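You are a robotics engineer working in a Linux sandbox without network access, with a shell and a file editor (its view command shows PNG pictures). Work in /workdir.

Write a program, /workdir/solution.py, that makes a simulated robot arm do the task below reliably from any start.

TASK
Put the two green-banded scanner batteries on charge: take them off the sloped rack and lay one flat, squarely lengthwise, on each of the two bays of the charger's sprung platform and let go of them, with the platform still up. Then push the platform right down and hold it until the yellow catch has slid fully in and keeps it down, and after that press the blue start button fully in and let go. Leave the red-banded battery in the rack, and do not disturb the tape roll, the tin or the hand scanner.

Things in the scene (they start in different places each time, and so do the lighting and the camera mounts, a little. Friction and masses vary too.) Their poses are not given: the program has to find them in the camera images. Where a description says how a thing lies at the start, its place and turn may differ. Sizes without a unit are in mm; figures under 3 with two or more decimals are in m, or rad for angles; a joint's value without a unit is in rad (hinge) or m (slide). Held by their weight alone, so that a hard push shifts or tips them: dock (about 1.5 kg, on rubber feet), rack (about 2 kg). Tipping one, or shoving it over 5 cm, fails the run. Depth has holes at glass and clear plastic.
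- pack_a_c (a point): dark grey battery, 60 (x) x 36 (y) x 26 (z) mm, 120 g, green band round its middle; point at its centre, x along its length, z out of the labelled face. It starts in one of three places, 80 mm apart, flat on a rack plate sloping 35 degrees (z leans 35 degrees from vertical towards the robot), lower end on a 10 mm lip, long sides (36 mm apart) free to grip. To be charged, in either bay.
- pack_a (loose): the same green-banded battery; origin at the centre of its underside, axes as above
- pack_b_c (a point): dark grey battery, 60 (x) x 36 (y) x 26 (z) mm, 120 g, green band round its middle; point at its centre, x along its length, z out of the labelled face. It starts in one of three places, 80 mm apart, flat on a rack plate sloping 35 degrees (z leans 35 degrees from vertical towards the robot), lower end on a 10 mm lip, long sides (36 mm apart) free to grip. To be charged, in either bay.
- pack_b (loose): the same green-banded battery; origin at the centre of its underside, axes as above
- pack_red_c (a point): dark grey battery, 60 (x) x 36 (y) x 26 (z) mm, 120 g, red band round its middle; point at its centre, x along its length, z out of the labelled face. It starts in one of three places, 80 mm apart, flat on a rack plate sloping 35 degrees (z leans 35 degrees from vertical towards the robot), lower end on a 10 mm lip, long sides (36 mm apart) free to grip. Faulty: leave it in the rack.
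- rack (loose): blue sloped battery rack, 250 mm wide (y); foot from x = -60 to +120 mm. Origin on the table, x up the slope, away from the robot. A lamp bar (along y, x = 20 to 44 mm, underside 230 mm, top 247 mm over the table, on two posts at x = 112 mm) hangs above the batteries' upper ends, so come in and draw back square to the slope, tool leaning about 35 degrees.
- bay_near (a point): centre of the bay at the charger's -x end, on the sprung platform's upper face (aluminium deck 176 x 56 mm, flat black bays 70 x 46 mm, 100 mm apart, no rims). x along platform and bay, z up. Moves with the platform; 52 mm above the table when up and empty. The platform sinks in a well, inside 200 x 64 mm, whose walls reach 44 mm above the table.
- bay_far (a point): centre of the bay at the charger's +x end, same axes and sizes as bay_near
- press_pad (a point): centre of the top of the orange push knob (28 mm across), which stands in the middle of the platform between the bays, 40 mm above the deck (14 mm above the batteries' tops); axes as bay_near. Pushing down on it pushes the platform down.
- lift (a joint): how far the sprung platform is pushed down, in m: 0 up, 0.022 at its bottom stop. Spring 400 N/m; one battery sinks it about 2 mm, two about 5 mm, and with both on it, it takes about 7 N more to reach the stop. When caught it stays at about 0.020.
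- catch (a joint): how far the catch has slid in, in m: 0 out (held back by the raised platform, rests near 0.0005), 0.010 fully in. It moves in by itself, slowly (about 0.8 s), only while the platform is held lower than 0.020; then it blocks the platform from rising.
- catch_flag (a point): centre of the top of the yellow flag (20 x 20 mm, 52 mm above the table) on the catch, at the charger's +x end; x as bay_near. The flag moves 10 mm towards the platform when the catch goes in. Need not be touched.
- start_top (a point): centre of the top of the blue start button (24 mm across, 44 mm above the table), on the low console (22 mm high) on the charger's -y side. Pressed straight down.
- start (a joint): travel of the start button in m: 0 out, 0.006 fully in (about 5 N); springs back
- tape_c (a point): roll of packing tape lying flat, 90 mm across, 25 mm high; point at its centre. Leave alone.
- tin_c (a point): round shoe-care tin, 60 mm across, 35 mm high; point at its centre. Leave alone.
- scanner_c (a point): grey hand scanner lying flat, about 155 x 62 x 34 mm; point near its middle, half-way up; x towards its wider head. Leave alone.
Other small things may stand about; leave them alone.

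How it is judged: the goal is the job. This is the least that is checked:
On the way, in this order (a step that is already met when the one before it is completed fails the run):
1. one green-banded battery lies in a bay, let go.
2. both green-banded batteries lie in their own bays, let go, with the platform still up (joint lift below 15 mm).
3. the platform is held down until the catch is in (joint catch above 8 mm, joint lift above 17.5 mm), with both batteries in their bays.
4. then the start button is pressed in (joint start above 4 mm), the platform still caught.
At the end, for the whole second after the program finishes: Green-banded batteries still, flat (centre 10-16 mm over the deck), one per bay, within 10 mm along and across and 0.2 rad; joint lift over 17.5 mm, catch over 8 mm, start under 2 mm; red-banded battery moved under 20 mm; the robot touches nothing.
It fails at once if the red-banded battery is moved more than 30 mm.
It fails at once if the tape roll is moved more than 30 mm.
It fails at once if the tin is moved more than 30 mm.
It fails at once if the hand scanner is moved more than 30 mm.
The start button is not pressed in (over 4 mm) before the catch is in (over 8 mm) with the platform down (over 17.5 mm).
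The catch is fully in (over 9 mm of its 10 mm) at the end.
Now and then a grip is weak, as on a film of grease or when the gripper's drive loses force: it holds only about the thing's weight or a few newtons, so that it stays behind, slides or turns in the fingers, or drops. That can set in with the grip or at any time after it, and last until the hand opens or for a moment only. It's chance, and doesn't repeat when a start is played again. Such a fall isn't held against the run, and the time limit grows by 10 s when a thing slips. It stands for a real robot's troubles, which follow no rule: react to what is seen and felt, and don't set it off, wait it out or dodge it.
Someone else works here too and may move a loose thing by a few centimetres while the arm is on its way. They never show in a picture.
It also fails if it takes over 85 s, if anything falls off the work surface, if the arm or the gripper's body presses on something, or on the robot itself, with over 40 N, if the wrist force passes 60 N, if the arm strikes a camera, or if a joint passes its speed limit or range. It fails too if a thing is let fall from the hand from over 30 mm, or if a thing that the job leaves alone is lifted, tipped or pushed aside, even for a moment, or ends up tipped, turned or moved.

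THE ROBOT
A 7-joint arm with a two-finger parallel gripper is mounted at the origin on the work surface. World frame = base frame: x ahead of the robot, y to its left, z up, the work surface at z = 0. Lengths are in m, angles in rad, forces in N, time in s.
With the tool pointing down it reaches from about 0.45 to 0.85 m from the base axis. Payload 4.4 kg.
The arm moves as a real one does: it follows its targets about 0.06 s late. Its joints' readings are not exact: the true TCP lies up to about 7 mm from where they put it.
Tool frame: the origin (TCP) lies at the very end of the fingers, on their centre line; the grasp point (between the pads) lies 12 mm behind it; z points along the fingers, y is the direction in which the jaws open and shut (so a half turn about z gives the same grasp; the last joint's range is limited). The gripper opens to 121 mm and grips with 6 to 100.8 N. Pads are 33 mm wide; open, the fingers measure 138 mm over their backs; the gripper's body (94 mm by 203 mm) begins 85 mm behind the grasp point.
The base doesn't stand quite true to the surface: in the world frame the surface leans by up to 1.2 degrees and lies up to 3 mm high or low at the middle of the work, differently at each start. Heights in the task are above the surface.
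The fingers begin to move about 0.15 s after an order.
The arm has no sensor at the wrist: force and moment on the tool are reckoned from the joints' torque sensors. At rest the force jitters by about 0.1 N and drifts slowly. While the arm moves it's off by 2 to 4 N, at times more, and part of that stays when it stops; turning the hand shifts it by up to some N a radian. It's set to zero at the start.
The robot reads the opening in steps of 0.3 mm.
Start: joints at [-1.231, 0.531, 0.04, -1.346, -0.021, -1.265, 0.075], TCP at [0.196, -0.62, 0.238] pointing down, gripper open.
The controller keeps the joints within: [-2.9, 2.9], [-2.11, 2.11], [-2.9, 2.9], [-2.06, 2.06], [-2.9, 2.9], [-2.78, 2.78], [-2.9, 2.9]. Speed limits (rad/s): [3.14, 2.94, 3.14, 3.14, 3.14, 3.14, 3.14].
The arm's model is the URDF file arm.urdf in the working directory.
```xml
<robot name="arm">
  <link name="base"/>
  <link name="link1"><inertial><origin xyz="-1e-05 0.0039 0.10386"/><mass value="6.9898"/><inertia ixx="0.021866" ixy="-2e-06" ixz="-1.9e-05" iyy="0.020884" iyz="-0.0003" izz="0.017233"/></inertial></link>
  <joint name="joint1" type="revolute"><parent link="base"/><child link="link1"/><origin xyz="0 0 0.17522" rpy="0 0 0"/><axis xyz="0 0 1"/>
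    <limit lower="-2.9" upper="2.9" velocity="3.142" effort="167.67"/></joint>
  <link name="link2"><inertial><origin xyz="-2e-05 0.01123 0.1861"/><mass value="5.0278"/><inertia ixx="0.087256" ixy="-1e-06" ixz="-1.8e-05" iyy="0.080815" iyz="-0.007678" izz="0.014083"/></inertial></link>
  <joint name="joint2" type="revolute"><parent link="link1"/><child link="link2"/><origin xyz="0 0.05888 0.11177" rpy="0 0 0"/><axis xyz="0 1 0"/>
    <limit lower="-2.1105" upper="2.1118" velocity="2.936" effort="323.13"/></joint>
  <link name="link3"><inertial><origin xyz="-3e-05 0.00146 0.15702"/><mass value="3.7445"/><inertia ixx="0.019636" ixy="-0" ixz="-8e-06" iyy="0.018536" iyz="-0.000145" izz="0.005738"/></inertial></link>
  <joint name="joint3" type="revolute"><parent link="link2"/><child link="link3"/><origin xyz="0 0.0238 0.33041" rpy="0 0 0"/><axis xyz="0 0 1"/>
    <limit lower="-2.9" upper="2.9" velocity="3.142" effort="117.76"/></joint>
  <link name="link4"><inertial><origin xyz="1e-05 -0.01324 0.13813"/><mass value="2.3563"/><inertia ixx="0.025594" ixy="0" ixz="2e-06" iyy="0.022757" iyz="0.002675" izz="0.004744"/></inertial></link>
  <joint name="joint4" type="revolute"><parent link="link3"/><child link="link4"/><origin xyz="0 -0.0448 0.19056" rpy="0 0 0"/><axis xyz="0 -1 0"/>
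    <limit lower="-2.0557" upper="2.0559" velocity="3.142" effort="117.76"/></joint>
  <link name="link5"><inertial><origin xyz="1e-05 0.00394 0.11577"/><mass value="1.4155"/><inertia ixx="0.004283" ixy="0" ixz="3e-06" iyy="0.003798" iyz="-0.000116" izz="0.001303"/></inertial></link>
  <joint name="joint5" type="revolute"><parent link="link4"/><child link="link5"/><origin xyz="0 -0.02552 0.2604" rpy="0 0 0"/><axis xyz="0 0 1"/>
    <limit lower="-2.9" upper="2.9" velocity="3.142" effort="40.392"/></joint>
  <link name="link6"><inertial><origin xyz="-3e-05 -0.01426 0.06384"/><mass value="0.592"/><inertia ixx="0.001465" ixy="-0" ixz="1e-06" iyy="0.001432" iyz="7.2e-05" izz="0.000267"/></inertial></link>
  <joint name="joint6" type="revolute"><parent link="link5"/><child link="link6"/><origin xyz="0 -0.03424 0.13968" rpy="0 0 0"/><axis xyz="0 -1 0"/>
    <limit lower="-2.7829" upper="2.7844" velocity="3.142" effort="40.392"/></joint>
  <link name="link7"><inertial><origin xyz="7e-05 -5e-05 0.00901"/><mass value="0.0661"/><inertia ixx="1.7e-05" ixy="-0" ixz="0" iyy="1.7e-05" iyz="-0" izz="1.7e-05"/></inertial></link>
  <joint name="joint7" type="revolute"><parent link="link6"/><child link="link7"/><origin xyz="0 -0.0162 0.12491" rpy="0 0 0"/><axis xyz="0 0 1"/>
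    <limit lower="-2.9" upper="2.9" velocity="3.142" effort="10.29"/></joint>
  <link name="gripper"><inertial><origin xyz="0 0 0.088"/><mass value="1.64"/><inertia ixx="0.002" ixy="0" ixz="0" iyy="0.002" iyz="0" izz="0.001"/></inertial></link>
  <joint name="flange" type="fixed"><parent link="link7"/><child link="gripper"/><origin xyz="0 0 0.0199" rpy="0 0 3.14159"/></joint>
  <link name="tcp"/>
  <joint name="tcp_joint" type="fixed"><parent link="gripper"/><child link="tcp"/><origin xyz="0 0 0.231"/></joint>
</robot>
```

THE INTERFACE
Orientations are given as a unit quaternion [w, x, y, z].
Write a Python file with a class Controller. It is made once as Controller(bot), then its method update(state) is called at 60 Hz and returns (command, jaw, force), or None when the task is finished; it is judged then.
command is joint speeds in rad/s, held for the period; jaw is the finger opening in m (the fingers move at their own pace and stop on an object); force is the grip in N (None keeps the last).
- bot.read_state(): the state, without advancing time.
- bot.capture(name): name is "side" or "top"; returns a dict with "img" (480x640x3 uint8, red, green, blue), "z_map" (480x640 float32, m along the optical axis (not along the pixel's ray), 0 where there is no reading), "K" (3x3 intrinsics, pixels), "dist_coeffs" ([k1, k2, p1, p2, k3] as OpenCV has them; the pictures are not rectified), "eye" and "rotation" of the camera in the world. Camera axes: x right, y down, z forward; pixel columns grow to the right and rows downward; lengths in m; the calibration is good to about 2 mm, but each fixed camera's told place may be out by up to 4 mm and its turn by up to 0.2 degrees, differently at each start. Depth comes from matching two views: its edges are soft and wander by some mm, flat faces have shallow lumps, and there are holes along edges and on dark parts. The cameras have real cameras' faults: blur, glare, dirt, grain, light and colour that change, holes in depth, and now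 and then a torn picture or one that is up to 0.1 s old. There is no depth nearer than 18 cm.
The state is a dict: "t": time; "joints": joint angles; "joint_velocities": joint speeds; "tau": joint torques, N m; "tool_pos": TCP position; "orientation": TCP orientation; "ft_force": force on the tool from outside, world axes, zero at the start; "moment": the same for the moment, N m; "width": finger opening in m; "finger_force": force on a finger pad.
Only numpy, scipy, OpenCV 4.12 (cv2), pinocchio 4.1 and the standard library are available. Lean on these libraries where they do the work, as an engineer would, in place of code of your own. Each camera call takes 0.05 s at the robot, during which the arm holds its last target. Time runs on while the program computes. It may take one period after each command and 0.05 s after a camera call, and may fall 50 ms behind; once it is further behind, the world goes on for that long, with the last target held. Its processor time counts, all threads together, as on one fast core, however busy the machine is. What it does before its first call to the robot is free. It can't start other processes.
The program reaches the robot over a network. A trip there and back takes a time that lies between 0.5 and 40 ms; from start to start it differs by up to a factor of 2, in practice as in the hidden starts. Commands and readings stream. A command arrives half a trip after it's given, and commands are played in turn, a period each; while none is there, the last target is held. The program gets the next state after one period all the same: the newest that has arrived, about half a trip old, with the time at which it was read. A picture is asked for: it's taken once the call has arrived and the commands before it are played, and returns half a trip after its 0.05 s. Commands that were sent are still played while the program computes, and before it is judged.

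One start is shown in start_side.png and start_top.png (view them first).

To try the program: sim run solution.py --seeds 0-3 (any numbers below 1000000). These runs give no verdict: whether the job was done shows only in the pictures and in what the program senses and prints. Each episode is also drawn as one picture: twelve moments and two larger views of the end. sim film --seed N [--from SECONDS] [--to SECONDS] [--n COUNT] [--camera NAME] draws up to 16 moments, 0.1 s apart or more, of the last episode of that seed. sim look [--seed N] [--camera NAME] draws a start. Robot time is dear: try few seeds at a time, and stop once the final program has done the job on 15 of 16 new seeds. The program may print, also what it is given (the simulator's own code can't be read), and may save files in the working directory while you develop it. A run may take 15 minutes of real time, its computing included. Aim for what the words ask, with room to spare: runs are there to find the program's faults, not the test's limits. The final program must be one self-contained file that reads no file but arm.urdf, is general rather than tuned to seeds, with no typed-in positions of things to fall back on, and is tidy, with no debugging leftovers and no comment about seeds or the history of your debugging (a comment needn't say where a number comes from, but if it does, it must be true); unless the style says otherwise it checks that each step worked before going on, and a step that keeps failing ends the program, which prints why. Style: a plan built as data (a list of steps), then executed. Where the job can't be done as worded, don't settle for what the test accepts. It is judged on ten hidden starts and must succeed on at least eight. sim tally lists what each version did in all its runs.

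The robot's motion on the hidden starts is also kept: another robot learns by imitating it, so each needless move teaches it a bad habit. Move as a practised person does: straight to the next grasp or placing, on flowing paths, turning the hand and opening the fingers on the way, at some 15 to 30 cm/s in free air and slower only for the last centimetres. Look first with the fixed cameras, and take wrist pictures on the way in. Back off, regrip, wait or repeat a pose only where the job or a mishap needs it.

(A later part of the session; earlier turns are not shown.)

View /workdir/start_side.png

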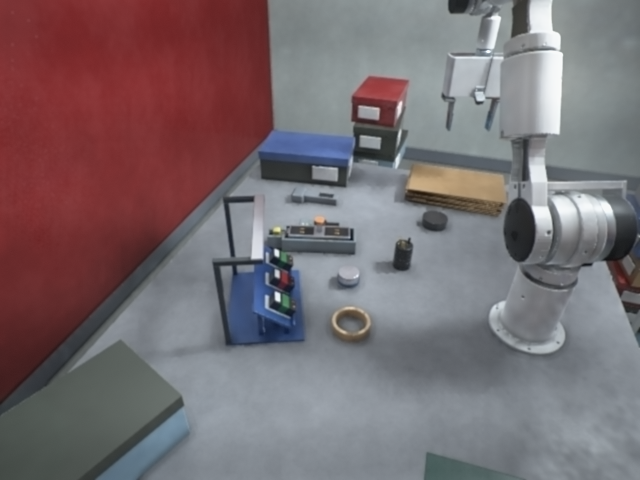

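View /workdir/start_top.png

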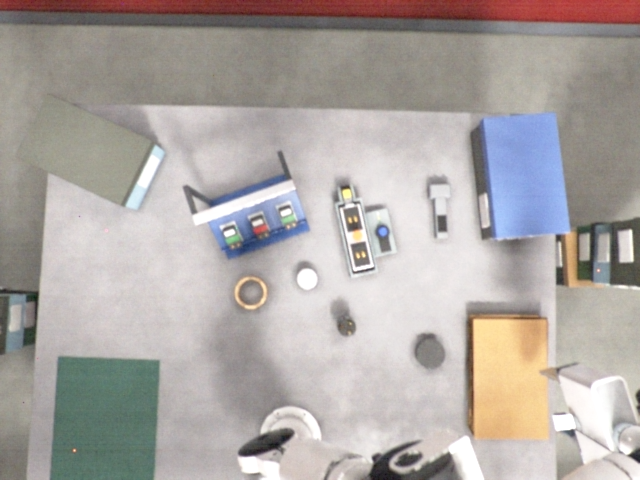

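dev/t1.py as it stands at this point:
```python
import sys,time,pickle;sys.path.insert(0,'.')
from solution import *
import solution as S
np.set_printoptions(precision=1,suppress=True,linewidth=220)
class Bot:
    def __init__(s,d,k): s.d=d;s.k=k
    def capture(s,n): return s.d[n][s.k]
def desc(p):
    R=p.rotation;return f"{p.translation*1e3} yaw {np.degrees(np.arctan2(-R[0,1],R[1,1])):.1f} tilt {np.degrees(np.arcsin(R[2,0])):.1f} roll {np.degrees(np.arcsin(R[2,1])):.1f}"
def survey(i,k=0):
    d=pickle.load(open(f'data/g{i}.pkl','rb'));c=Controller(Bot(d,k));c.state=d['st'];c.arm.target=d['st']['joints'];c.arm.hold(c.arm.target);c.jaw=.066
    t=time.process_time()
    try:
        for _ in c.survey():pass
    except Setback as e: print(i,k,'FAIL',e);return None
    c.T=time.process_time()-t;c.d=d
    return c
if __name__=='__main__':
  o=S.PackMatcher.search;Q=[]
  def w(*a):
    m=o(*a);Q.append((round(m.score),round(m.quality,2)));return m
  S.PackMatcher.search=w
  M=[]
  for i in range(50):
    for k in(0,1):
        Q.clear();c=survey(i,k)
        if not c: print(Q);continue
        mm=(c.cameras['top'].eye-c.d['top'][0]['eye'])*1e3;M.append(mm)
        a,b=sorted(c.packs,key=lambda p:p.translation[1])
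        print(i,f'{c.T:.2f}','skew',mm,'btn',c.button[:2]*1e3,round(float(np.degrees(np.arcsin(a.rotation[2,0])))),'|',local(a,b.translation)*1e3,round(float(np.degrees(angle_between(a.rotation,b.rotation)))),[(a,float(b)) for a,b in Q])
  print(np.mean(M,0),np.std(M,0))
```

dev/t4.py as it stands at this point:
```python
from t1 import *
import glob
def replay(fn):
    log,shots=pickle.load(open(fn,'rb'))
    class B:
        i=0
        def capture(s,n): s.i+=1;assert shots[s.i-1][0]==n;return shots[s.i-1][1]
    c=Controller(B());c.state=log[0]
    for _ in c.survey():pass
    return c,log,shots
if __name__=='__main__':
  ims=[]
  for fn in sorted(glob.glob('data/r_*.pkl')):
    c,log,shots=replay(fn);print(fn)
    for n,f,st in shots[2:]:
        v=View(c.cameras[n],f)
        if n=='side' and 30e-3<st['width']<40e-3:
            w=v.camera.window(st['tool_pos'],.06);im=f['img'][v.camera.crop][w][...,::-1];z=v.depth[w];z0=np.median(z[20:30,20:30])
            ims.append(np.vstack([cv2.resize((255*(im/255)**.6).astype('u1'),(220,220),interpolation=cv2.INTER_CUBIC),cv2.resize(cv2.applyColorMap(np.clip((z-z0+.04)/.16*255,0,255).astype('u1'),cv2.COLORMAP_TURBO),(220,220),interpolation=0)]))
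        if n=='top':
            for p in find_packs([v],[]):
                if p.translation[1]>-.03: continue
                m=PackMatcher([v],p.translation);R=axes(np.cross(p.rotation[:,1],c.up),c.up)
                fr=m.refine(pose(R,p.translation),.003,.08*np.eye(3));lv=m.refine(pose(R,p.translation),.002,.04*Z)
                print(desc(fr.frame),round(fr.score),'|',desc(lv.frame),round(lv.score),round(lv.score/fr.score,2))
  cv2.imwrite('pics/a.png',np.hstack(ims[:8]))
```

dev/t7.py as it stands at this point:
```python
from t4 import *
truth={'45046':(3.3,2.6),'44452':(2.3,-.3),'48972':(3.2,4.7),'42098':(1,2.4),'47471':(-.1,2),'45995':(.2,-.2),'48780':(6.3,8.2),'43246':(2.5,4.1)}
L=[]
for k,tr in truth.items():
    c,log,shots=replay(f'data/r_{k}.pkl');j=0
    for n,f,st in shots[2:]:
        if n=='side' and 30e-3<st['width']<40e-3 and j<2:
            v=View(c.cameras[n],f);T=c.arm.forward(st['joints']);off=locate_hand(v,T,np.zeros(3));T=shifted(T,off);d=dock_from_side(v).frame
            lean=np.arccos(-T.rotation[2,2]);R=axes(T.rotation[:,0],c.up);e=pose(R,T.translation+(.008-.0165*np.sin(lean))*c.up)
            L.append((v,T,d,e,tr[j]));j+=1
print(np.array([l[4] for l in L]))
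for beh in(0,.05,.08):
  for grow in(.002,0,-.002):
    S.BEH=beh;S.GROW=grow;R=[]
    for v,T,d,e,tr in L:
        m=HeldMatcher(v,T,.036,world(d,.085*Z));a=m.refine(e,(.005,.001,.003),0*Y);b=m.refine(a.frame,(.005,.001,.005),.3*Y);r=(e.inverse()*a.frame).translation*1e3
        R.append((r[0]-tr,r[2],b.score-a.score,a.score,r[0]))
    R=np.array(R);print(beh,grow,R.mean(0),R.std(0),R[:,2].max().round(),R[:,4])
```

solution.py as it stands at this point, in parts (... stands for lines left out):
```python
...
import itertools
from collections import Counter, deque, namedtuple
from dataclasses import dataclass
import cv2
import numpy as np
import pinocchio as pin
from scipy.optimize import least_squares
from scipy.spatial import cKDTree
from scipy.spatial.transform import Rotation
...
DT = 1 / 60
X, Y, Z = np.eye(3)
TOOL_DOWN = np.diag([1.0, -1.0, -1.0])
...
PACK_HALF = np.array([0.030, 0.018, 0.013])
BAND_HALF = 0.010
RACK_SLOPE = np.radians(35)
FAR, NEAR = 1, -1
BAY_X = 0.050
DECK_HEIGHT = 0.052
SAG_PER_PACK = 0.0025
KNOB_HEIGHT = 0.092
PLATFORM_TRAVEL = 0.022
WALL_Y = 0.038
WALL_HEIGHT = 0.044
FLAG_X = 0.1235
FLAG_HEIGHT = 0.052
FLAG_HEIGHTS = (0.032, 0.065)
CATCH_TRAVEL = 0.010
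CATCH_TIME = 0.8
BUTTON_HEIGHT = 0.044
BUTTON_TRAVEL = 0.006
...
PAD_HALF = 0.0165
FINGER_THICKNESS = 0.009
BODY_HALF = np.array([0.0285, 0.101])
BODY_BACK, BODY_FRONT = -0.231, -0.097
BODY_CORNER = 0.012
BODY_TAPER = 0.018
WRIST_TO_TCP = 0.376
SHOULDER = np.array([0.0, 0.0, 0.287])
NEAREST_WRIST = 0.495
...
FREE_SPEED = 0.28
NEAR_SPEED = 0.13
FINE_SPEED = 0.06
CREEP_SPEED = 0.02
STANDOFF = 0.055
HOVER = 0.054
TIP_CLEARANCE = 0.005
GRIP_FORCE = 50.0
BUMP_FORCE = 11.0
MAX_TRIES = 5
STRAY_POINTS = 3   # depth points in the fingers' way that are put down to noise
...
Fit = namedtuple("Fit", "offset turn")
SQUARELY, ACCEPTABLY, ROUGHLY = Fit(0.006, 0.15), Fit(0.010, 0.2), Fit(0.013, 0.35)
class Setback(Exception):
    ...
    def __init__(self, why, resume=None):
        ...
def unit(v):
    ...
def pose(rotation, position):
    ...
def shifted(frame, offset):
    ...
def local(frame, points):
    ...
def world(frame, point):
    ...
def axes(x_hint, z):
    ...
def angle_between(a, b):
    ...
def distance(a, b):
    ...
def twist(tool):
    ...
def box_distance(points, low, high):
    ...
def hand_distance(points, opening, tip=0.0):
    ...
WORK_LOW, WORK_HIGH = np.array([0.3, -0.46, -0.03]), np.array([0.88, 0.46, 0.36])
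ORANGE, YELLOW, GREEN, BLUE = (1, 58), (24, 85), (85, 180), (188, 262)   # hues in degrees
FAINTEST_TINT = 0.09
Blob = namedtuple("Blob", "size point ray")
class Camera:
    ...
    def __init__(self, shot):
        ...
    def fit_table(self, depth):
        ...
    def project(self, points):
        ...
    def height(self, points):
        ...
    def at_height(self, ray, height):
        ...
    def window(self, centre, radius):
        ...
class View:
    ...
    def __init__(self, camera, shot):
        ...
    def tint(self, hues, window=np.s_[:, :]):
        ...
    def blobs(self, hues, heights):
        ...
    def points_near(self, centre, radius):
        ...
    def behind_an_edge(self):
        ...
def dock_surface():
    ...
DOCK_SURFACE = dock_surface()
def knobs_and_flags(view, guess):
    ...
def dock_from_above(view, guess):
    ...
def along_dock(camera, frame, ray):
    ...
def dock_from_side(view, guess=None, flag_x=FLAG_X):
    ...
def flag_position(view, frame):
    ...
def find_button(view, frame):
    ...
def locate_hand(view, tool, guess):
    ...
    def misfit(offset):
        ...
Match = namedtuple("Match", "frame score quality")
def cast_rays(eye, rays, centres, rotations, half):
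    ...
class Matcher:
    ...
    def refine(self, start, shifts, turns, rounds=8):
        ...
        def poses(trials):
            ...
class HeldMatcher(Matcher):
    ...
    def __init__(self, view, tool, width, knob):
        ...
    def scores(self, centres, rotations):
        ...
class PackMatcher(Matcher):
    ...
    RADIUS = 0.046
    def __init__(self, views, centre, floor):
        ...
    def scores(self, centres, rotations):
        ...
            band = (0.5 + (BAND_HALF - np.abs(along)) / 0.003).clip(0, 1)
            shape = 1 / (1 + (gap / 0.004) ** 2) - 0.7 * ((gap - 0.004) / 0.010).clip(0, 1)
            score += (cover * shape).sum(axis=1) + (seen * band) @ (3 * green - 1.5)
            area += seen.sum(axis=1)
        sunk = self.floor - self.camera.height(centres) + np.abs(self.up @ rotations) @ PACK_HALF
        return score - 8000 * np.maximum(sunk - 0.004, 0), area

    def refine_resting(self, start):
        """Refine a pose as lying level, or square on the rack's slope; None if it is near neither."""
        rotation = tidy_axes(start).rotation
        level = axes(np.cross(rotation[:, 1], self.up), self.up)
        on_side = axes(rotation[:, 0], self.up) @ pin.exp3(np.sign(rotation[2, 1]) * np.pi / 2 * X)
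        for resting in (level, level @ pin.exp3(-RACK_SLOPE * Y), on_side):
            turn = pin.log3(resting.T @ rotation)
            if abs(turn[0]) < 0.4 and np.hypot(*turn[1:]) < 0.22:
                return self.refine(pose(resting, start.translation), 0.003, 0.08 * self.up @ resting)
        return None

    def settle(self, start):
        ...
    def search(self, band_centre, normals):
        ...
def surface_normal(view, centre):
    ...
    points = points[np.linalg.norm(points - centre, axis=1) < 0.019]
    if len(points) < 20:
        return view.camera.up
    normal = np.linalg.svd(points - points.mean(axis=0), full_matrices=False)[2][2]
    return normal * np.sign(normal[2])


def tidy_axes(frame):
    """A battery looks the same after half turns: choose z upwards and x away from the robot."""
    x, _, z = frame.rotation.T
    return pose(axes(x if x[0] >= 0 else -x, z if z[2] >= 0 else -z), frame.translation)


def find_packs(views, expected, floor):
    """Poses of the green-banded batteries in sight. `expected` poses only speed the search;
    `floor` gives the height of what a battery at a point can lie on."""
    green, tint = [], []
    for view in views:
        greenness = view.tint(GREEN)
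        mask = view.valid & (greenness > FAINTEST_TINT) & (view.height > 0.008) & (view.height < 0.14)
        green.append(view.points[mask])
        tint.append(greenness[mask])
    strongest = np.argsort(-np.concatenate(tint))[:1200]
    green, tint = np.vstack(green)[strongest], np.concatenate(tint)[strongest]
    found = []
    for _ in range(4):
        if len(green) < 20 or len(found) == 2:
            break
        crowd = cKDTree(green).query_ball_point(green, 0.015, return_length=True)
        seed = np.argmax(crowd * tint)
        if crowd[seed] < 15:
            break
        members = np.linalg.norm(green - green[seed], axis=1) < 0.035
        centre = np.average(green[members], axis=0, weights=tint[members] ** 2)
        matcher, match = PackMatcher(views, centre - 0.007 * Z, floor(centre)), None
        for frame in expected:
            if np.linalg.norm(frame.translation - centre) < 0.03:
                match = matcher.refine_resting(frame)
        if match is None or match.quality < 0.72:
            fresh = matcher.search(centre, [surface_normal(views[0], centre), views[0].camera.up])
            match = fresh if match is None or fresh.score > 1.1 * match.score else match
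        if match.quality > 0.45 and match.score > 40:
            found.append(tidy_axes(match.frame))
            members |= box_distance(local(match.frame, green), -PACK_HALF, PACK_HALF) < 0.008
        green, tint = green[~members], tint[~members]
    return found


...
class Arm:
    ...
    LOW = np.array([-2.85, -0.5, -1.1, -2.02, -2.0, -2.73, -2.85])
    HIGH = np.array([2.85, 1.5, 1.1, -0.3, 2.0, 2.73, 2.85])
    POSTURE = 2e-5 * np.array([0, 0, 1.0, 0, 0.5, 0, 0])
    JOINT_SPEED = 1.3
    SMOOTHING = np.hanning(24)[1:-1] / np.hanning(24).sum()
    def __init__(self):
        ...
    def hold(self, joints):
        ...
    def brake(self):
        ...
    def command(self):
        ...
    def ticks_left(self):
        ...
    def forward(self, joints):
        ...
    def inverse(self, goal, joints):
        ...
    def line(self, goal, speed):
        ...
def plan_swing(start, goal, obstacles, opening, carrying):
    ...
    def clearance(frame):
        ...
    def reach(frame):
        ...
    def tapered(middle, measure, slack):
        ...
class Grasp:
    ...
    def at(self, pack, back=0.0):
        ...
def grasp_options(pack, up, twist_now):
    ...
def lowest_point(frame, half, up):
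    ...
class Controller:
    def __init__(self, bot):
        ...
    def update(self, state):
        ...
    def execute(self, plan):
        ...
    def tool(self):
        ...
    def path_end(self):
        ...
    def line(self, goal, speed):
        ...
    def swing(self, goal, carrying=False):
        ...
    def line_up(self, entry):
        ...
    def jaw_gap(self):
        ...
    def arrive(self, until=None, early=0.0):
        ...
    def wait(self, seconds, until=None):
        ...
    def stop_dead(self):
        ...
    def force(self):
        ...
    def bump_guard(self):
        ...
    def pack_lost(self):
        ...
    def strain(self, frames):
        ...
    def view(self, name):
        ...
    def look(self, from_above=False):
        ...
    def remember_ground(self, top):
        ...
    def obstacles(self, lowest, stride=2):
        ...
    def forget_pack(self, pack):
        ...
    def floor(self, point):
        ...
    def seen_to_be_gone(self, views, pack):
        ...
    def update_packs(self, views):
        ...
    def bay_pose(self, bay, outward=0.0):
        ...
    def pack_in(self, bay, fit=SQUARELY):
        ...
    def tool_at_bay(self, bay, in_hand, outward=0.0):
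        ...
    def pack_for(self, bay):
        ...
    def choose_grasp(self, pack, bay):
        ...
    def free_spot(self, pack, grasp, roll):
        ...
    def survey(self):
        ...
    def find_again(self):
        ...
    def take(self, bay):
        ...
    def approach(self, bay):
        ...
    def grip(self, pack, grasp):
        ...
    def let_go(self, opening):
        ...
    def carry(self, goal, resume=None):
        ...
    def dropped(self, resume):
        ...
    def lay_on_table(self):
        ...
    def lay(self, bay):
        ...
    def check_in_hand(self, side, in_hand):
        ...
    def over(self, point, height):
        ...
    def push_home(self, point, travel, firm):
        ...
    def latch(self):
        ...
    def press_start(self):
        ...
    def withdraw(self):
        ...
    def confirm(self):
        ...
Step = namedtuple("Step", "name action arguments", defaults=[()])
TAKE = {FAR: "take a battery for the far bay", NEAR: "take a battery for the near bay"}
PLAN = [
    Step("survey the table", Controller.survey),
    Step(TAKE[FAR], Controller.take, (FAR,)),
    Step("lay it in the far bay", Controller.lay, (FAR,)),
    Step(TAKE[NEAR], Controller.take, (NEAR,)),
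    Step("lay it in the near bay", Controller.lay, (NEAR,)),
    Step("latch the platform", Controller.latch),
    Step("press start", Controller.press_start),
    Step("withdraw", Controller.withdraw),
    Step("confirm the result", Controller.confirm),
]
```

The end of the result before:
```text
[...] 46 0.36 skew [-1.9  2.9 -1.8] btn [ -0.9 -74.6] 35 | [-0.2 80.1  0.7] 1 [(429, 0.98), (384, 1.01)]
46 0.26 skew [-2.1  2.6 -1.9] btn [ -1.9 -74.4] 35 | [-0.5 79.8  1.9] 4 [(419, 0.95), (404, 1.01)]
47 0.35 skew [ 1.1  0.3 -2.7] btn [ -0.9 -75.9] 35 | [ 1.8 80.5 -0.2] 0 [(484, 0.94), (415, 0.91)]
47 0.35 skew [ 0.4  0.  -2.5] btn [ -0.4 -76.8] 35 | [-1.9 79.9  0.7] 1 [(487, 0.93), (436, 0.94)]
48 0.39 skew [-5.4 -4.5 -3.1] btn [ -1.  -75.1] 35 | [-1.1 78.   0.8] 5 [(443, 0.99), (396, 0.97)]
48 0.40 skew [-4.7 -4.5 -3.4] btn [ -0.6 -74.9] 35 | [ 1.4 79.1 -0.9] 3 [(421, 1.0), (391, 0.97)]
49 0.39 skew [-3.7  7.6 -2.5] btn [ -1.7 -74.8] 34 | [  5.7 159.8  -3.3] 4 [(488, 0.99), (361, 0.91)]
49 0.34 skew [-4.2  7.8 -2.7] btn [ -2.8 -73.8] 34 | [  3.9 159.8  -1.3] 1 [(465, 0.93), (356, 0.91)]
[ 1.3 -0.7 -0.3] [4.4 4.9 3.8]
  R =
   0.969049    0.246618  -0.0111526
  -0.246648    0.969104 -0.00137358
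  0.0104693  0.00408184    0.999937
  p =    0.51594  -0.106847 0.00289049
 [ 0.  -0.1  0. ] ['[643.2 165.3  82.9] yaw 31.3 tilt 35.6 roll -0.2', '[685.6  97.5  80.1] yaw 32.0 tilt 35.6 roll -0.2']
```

```bash
cd /workdir; cat > dev/t10.py <<'E'
from t1 import *
o=S.PackMatcher.settle
def w(s,f):
    m=o(s,f);print('     settle',desc(f),'->',desc(m.frame),round(m.score),round(m.quality,2));return m
S.PackMatcher.settle=w
ims=[]
for i in(24,25,29,31):
    print(i);c=survey(i,1)
    row=[]
    p=min(c.packs,key=lambda p:p.translation[1])
    for n in('top','side'):
        cam=c.cameras[n];f=c.d[n][1];W=cam.window(p.translation,.08);im=cv2.resize(f['img'][cam.crop][W][...,::-1],(400,400),interpolation=cv2.INTER_CUBIC)
        sh=f['img'][cam.crop][W].shape
        for q in np.array(list(itertools.product((-1,1),repeat=3)))*PACK_HALF:
            u,v=cam.project(world(p,q)[None])[0];cv2.circle(im,(int((u-W[1].start+.5)*400/sh[1]),int((v-W[0].start+.5)*400/sh[0])),3,(0,255,255),-1)
        row.append(im)
    ims.append(np.vstack(row))
cv2.imwrite('pics/a.png',np.hstack(ims))
E
python3 dev/t10.py
```

View /workdir/pics/a.png

```text
24
     settle [595.5 132.3  72.8] yaw -16.5 tilt 35.1 roll -43.2 -> [595.4 133.9  72. ] yaw -28.3 tilt 36.0 roll -48.4 275 0.75
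     settle [598.9 129.6  71.9] yaw 73.6 tilt -38.5 roll 41.4 -> [597.6 131.   71.5] yaw 93.4 tilt -38.2 roll 50.2 258 0.79
     settle [559.7 204.3  72.3] yaw -7.2 tilt 34.1 roll -43.6 -> [559.4 206.9  70.7] yaw -27.7 tilt 33.9 roll -50.7 289 0.74
     settle [561.8 202.8  71. ] yaw 92.7 tilt -35.6 roll 50.8 -> [559.7 205.1  71.5] yaw 113.8 tilt -33.4 roll 56.3 282 0.73
25
     settle [569.1 181.3  84.9] yaw 20.4 tilt 36.8 roll -6.0 -> [568.8 181.2  85.3] yaw 28.7 tilt 35.8 roll -0.2 419 0.95
     settle [569.7 185.4  81.5] yaw 107.9 tilt -36.4 roll 53.2 -> [569.2 186.1  82.4] yaw 122.7 tilt -36.3 roll 53.6 354 0.92
     settle [603.4 112.   83. ] yaw -12.3 tilt 33.5 roll -42.9 -> [602.8 113.1  82.9] yaw -26.5 tilt 32.9 roll -50.1 333 0.9
     settle [604.4 112.4  82.1] yaw 107.8 tilt -34.2 roll 55.7 -> [602.8 113.4  82.3] yaw 144.3 tilt -34.3 roll 51.7 328 0.91
29
     settle [565.5 127.7  71. ] yaw 6.9 tilt 36.1 roll -8.2 -> [565.6 127.1  71.1] yaw 12.8 tilt 34.6 roll -0.3 365 0.89
     settle [568.1 130.7  67.6] yaw 88.5 tilt -35.2 roll 54.3 -> [567.9 131.5  68.1] yaw 101.9 tilt -38.1 roll 51.9 309 0.89
     settle [583.4  49.7  69.2] yaw -9.9 tilt 31.6 roll -37.5 -> [583.5  51.5  69.1] yaw -26.3 tilt 31.6 roll -49.1 272 0.81
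     settle [586.3  51.9  67.3] yaw 82.7 tilt -39.4 roll 49.9 -> [585.6  53.5  68. ] yaw 94.5 tilt -36.6 roll 53.3 253 0.82
31
     settle [674.7 138.5  77.3] yaw 11.0 tilt 40.4 roll -4.5 -> [673.9 138.3  77.8] yaw 15.5 tilt 35.1 roll 0.9 384 0.91
     settle [676.6 141.5  75.6] yaw 97.5 tilt -39.6 roll 50.2 -> [676.  141.9  75.3] yaw 99.5 tilt -40.3 roll 49.5 325 0.89
     settle [695.7  65.4  73.4] yaw 101.6 tilt -35.2 roll 54.8 -> [693.9  66.7  74.3] yaw 130.9 tilt -33.8 roll 52.7 324 0.92
     settle [692.7  63.6  74.9] yaw -18.1 tilt 30.4 roll -45.6 -> [693.4  66.5  74.8] yaw -41.7 tilt 33.5 roll -51.0 323 0.88
```

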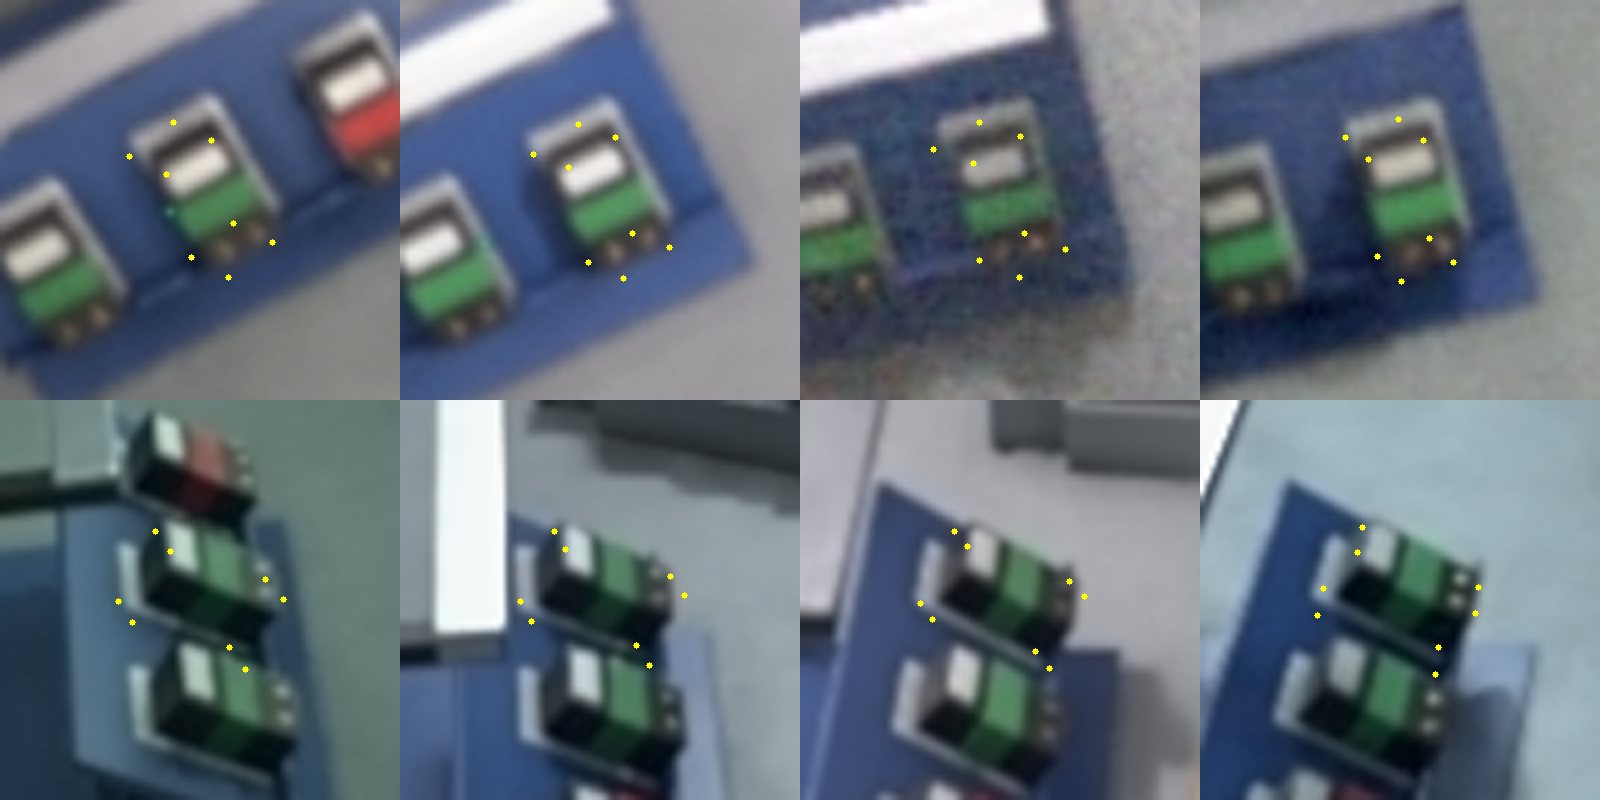

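```bash
cd /workdir; python3 - <<'E'
s=open('solution.py').read()
def rep(a,b):
    global s
    assert s.count(a)==1,(s.count(a),a)
    s=s.replace(a,b)
def between(a,b,new):
    global s
    i=s.index(a);j=s.index(b,i);s=s[:i]+new+s[j:]
between('    def refine_resting','def tidy_axes','''    def refine_resting(self, start, shifts=0.003):
        """Refine the place and heading of a battery, leaving its tilt as it is."""
        return self.refine(start, shifts, 0.08 * self.up @ start.rotation)

    def search(self, centre):
        """Find the pose afresh. Soft depth edges make a box look tilted, so the usual ways of
        lying are tried first, and any other pose must fit clearly better."""
        level = axes(X, self.up)
        ways_to_lie = [(1.0, pin.exp3(-RACK_SLOPE * Y)), (1.0, np.eye(3)),
                       (0.96, pin.exp3(np.pi / 2 * X)), (0.92, pin.exp3(np.pi / 2 * Y))]
        matches = []
        for weight, tilt in ways_to_lie:
            rotations = np.array([level @ pin.exp3(heading * Z) @ tilt
                                  for heading in np.linspace(-np.pi / 2, np.pi / 2, 12, endpoint=False)])
            score, _ = self.scores(np.tile(centre, (len(rotations), 1)), rotations)
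            match = self.refine_resting(pose(rotations[score.argmax()], centre), 0.005)
            matches.append((weight * match.score, match))
        matches.sort(key=lambda entry: -entry[0])
        best = self.refine_resting(matches[0][1].frame, 0.002)
        free = max((self.refine(match.frame, 0.004, 0.22 * np.eye(3), 11) for _, match in matches[:2]),
                   key=lambda match: match.score)
        return free if 0.8 * free.score > best.score else best


''')
rep("matcher.search(centre, [surface_normal(views[0], centre), views[0].camera.up])","matcher.search(centre - 0.007 * Z)")
rep('''        if match is None or match.quality < 0.72:''','''        if match is None or match.quality < 0.75:''')
open('solution.py','w').write(s)
E
export OMP_NUM_THREADS=1; python3 dev/t1.py > /tmp/o; awk '{print $2}' /tmp/o | sort -n | sed -n '2p;50p;100p'; cut -d']' -f3- /tmp/o | paste - - | cut -c1-170
cat > dev/t11.py <<'E'
from t4 import *
# replay recorded recovery pictures through a fresh search, one view and both
for k in sys.argv[1:]:
    c,log,shots=replay(f'data/r_{k}.pkl');print(k)
    for i,(n,f,st) in enumerate(shots):
        if n=='top' and i>2 and i+1<len(shots):
            V=[View(c.cameras['top'],f),View(c.cameras['side'],shots[i+1][1])];c.dock=dock_from_side(V[1],c.dock) or c.dock
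            r=lambda p:f"{(c.dock.inverse()*p).translation*1e3}{np.degrees(pin.log3((c.dock.inverse()*p).rotation)).round()}"
            print(f" {st['t']:.1f}",[r(p) for p in find_packs(V,[],c.floor) if p.translation[2]<.068],'side',[r(p) for p in find_packs(V[1:],[],c.floor) if p.translation[2]<.068])
E
python3 dev/t11.py 44981 44165 44838 47659 46817 46137
```

```text
0.42
0.52
0.73
 34 | [  4.5 160.8  -3.3] 4 [(442, 0.98), (319, 0.91)]	 34 | [  2.  161.   -2.1] 0 [(443, 0.99), (328, 0.92)]
 35 | [-0.7 79.8  1.7] 2 [(551, 1.01), (476, 0.97)]	 35 | [ 0.4 80.1  1.2] 1 [(561, 1.01), (487, 0.99)]
 36 | [ 4.7 78.2 -2.5] 1 [(422, 0.98), (327, 0.84)]	 36 | [ 2.8 80.4 -2.6] 3 [(412, 0.96), (362, 0.96)]
 36 | [ 7.6 79.7 -2.8] 2 [(489, 0.97), (425, 0.98)]	 35 | [ 3.8 79.2 -2.1] 2 [(489, 0.96), (453, 1.0)]
 35 | [ -4.6 160.5   2.4] 4 [(397, 1.01), (458, 0.96)]	 35 | [  4.9 160.4  -3.6] 2 [(471, 0.98), (391, 1.0)]
 34 | [  1.2 159.3  -2.3] 1 [(444, 0.9), (337, 0.86)]	 34 | [  6.6 160.5  -4.1] 1 [(457, 0.93), (343, 0.91)]
 36 | [-2.  80.6 -0.9] 1 [(552, 0.97), (511, 1.0)]	 36 | [ 0.7 80.3 -1.3] 4 [(486, 1.0), (546, 0.96)]
 34 | [  3.  159.1  -1.5] 0 [(470, 0.97), (351, 0.88)]	 34 | [  2.9 159.7  -1.3] 1 [(471, 0.95), (361, 0.92)]
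 35 | [-0.1 78.7 -0.7] 2 [(395, 0.89), (364, 0.92)]	 35 | [ 0.8 79.2 -0.4] 1 [(410, 0.92), (332, 0.84)]
 34 | [ 1.8 81.  -1.1] 1 [(453, 0.96), (411, 0.96)]	 34 | [ 2.1 80.1 -0.4] 4 [(453, 0.96), (396, 0.93)]
 34 | [-1.3 79.8  1.8] 0 [(363, 0.92), (349, 0.98)]	 34 | [-2.  80.4  0.7] 3 [(344, 0.93), (326, 0.89)]
 35 | [-2.2 79.6  1.3] 0 [(498, 0.93), (459, 0.97)]	 35 | [-0.8 79.8  0. ] 2 [(499, 0.91), (467, 0.97)]
 36 | [-0.6 79.9 -1.7] 1 [(368, 0.94), (397, 0.93)]	 36 | [-2.9 80.5 -0.8] 5 [(348, 0.88), (410, 0.94)]
 34 | [ 2.4 81.4 -1.4] 1 [(522, 1.03), (444, 1.01)]	 34 | [ 2.1 80.4 -3.9] 0 [(531, 1.04), (450, 0.98)]
 36 | [ -2.3 158.7   3.4] 2 [(494, 1.08), (351, 0.96)]	 36 | [ -2.8 159.3   2.5] 1 [(496, 1.07), (356, 0.95)]
 34 | [  6.3 159.1  -3.3] 4 [(477, 1.02), (344, 0.94)]	 34 | [  2.7 159.6  -1.9] 4 [(484, 1.03), (348, 0.95)]
 36 | [  1.8 160.7   0.7] 1 [(495, 0.91), (351, 0.86)]	 36 | [ -0.5 160.5   1.5] 0 [(495, 0.93), (369, 0.83)]
 35 | [-1.8 79.5  1.6] 1 [(408, 0.87), (381, 0.91)]	 35 | [ 0.2 80.3 -1.1] 2 [(434, 0.93), (368, 0.88)]
 35 | [ 3.6 79.4 -2. ] 2 [(451, 0.88), (428, 0.93)]	 35 | [ 1.1 79.5 -1.7] 1 [(460, 0.9), (428, 0.95)]
 36 | [ 2.3 81.  -1.3] 1 [(444, 0.99), (391, 0.97)]	 36 | [ 2.6 81.  -1.8] 4 [(447, 1.01), (399, 0.98)]
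 35 | [ 0.8 80.7  0.4] 1 [(461, 0.97), (357, 0.88)]	 35 | [ 1.7 80.3  0.2] 1 [(441, 0.93), (374, 0.9)]
 34 | [ 4.4 79.9  0.2] 6 [(502, 1.02), (432, 0.98)]	 34 | [ 3.7 80.  -0.6] 4 [(503, 0.99), (428, 0.98)]
 36 | [ -1.2 160.2   3.5] 3 [(311, 0.81), (360, 0.84)]	 36 | [ -2.1 159.8   3. ] 5 [(434, 0.89), (278, 0.78)]
 35 | [-0.4 79.   1.9] 3 [(438, 0.91), (413, 0.89)]	 35 | [ 2.5 79.9  0.4] 1 [(449, 0.93), (391, 0.84)]
 35 | [ 3.4 80.1 -0.8] 2 [(318, 0.77), (345, 0.76)]	 35 | [ 3.2 80.1 -1.8] 2 [(319, 0.78), (333, 0.72)]
 36 | [ 5.1 79.5 -3.5] 2 [(412, 0.92), (328, 0.82)]	 36 | [ 3.3 79.8 -2.5] 0 [(419, 0.95), (325, 0.85)]
 36 | [ 3.1 80.6 -1.3] 2 [(367, 0.9), (356, 0.91)]	 36 | [-0.4 80.5  1.3] 2 [(404, 0.95), (330, 0.93)]
 35 | [-0.  79.4  0.5] 2 [(476, 0.99), (386, 0.93)]	 35 | [ 0.4 79.1  0.3] 0 [(472, 0.99), (404, 0.95)]
 35 | [  4.8 159.3  -3.3] 3 [(423, 0.97), (350, 0.86)]	 35 | [  6.1 159.7  -5.1] 1 [(442, 0.88), (361, 0.85)]
 35 | [ 5.3 79.3 -2. ] 3 [(391, 0.94), (340, 0.92)]	 35 | [ 3.3 79.  -2.1] 3 [(365, 0.9), (306, 0.83)]
 35 | [ 2.  79.6 -1.4] 2 [(482, 0.98), (407, 0.9)]	 35 | [-1.6 80.2 -0.2] 0 [(512, 1.03), (418, 0.9)]
 35 | [ 0.2 80.7 -0.2] 2 [(378, 0.89), (319, 0.89)]	 35 | [ 1.5 79.5 -1.5] 0 [(381, 0.91), (333, 0.87)]
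 35 | [-0.9 80.4 -0.5] 1 [(434, 0.99), (379, 0.95)]	 35 | [ 1.5 79.3 -2.3] 4 [(437, 0.99), (383, 0.96)]
 35 | [-1.4 79.8  1. ] 3 [(394, 0.91), (331, 0.9)]	 35 | [ 0.3 79.8  0.7] 2 [(380, 0.88), (366, 0.93)]
 34 | [-1.9 79.6  1.6] 2 [(415, 0.85), (391, 0.94)]	 34 | [-0.5 79.3  0.5] 1 [(432, 0.89), (402, 0.92)]
 35 | [-0.6 80.2  1.1] 1 [(482, 0.89), (429, 0.87)]	 35 | [-0.9 79.9  2.5] 1 [(511, 0.89), (464, 0.92)]
 35 | [ -0.3 160.1   1. ] 1 [(490, 1.0), (366, 0.91)]	 35 | [  0.4 160.7   0.7] 1 [(459, 0.96), (390, 0.96)]
 35 | [ -0.8 160.7   0.2] 1 [(439, 0.92), (328, 0.88)]	 35 | [  1.1 160.9  -1.8] 1 [(446, 0.95), (338, 0.92)]
 34 | [ 1.2 81.5 -1.7] 1 [(455, 1.02), (388, 0.96)]	 34 | [ 1.4 80.4 -1.1] 1 [(430, 0.96), (384, 0.96)]
 34 | [-2.6 79.6  1.2] 1 [(457, 0.97), (369, 0.87)]	 34 | [ 0.8 80.2 -1.1] 1 [(466, 1.0), (357, 0.84)]
 36 | [ -0.2 159.2   0.9] 3 [(429, 0.95), (336, 0.89)]	 36 | [  1.8 159.   -0.4] 0 [(459, 0.95), (355, 0.9)]
 36 | [-0.2 80.4 -0.8] 1 [(420, 0.97), (436, 0.95)]	 36 | [ 1.5 80.7 -1.6] 0 [(449, 0.95), (411, 0.96)]
 35 | [ -0.  160.8   1.9] 2 [(410, 0.88), (338, 0.89)]	 34 | [ -1.6 160.5   2.8] 2 [(417, 0.88), (337, 0.88)]
 35 | [ 3.2 80.  -2. ] 3 [(383, 0.87), (337, 0.94)]	 34 | [ 0.9 79.7 -0.1] 0 [(375, 0.86), (344, 0.92)]
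 35 | [-1.  80.8  2.7] 1 [(442, 1.04), (367, 0.98)]	 35 | [ 0.4 80.2  0.6] 0 [(434, 1.01), (379, 1.0)]
 36 | [ 0.7 80.4  0.4] 1 [(437, 0.99), (359, 0.91)]	 36 | [ 1.7 80.1 -1.2] 3 [(423, 0.96), (379, 0.97)]
 35 | [ 0.4 80.2  0.5] 0 [(429, 0.98), (376, 1.01)]	 35 | [-1.4 79.7  2.5] 5 [(411, 0.95), (405, 1.01)]
 35 | [ 0.9 80.4  0.4] 1 [(484, 0.94), (415, 0.91)]	 35 | [-1.9 80.1  0.6] 1 [(480, 0.93), (432, 0.94)]
 35 | [-0.9 78.   0.8] 3 [(441, 0.99), (397, 0.97)]	 35 | [ 1.2 79.2 -0.9] 3 [(422, 1.0), (387, 0.97)]
 34 | [  5.3 159.9  -3.1] 4 [(483, 0.99), (361, 0.91)]	 34 | [  2.5 159.9  -0.6] 1 [(458, 0.93), (356, 0.91)]
	
44981
 10.7 ['[49.8  0.7 61.7][ 0. -0. -3.]'] side []
 14.6 ['[51.6  2.  62.2][ 0. -0.  1.]', '[-41.1 117.6  14.2][ 86. -30. -30.]'] side ['[51.3  1.8 62.3][-0. -0. -1.]', '[-41.  117.6  14.4][ 86. -30. -30.]']
 15.7 ['[49.2  1.9 61.2][ 0. -0. -1.]', '[-40.5 116.7  16.4][ 86. -31. -31.]'] side ['[-39.7 115.9  15.9][ 87. -29. -29.]']
 21.7 ['[ 77.7 145.9  11. ][  0.  -0. -38.]'] side ['[ 77.2 147.   10.5][ -0.  -0. -39.]']
 24.2 ['[49.4  0.3 61.1][ 0. -0. -2.]', '[ 82.4 143.2  10.1][  0.  -0. -45.]'] side ['[46.7  8.5 55.9][90.  7.  7.]', '[ 82.3 142.7  10.3][  0.   0. -42.]']
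44165
 7.1 ['[57.  97.9 15.1][-89.  17. -16.]'] side ['[56.7 97.9 14.8][-89.  16. -16.]']
 8.1 ['[56.7 99.3 15.1][-89.  13. -13.]'] side ['[57.3 99.3 15.4][-89.  13. -13.]']
 13.7 ['[212.5  88.5  13.3][  0.   0. -27.]'] side ['[211.7  89.7  13.1][ -0.   0. -25.]']
 16.1 ['[213.8  86.4  13.4][  0.   0. -29.]'] side ['[213.9  85.5  13.6][ -0.  -0. -12.]']
 22.2 ['[51.8  0.9 61.3][0. 0. 0.]'] side []
44838
 10.6 ['[52.   0.2 61.9][0. 0. 3.]'] side []
 14.5 ['[46.8  0.9 61.7][0. 0. 0.]', '[-30.7 159.3  16.9][-90.  -9.   9.]'] side ['[-30.8 159.4  16.8][-90.  -9.   9.]', '[46.3  1.4 61.8][ 0. -0. -1.]']
 16.9 ['[-30.6 159.   15.9][-90.  -9.   9.]', '[45.4  7.5 61.2][-90.  -4.   4.]'] side ['[-29.7 159.2  15.8][-90. -10.  10.]', '[44.8  3.8 59.7][ -2. -35.  -6.]']
 24.6 ['[-10.  143.1  11.5][ 0.  0. 10.]', '[46.9  0.5 61.2][0. 0. 2.]'] side ['[ -9.7 143.   12.6][ 0.  0. 10.]']
 25.8 ['[46.8  0.1 61.6][0. 0. 3.]', '[ -8.5 143.8  11.8][0. 0. 8.]'] side ['[ -8.6 143.9  11.9][ 0.  0. 10.]']
47659
 7.5 ['[82.1 61.8 12.7][ 0.  0. 10.]'] side ['[83.1 61.6 12.7][ 0. -0. 13.]']
 9.6 ['[88.1 51.  11.8][ 0.  0. 59.]'] side ['[90.2 61.9 11.5][ 0.  0. 11.]']
 12.1 ['[87.9 59.1 12.5][ 0.  0. 17.]'] side ['[88.4 60.  12.4][ 0. -0. 16.]']
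 14.5 ['[89.6 60.3 12.1][ 0.  0. 10.]'] side ['[89.9 60.5 12.2][ 0. -0. 10.]']
 17.4 ['[86.3 60.5 12.2][0. 0. 6.]'] side ['[86.5 61.  12.2][-0. -0.  5.]']
 24.1 ['[ 93.7 120.9  11.3][ 0.  0. 14.]'] side ['[ 93.6 121.1  11.2][ 0.  0. 13.]']
 26.2 ['[ 93.7 120.   11.9][ 0.  0. 13.]'] side ['[ 92.9 124.1   9.6][89. 12. 12.]']
 32.1 ['[52.1  0.  61.2][ 0.  0. -2.]'] side ['[43.6  2.1 49.2][-13. -33. -41.]']
46817
 9.1 ['[50.   0.1 63.1][-0. -0. -3.]'] side []
 13.7 ['[-54.4   5.2  57.4][-0. -0.  1.]', '[50.5  0.9 57.2][-0. -0.  2.]'] side ['[-54.7   5.1  57.3][ 0. -0.  0.]', '[49.2  0.7 57.4][-0. -0.  1.]']
 15.4 ['[49.7  2.2 58.1][-0. -0. -1.]', '[-56.7   9.1  53.6][90.  2.  2.]'] side ['[-56.8   9.6  53.6][90.  1.  1.]', '[47.5  2.  57.4][-0.  0. -1.]']
46137
 10.6 ['[54.7  2.8 61.9][-0.  0. -1.]'] side []
 14.4 ['[57.2  3.3 59.7][-0.  0.  9.]', '[-44.  107.3  11.4][ 0.  0. 88.]'] side ['[57.1  3.  60. ][ 0. -0.  9.]', '[-44.3 106.4  11.2][ 0. -0. 91.]']
 16.2 ['[56.2  1.4 60.7][-0.  0. -3.]', '[-43.3 106.1  10.7][ 0.  0. 89.]'] side ['[-43.4 106.3  10.8][ 0. -0. 89.]', '[61.   7.4 45.3][-28.  27.  88.]']
```

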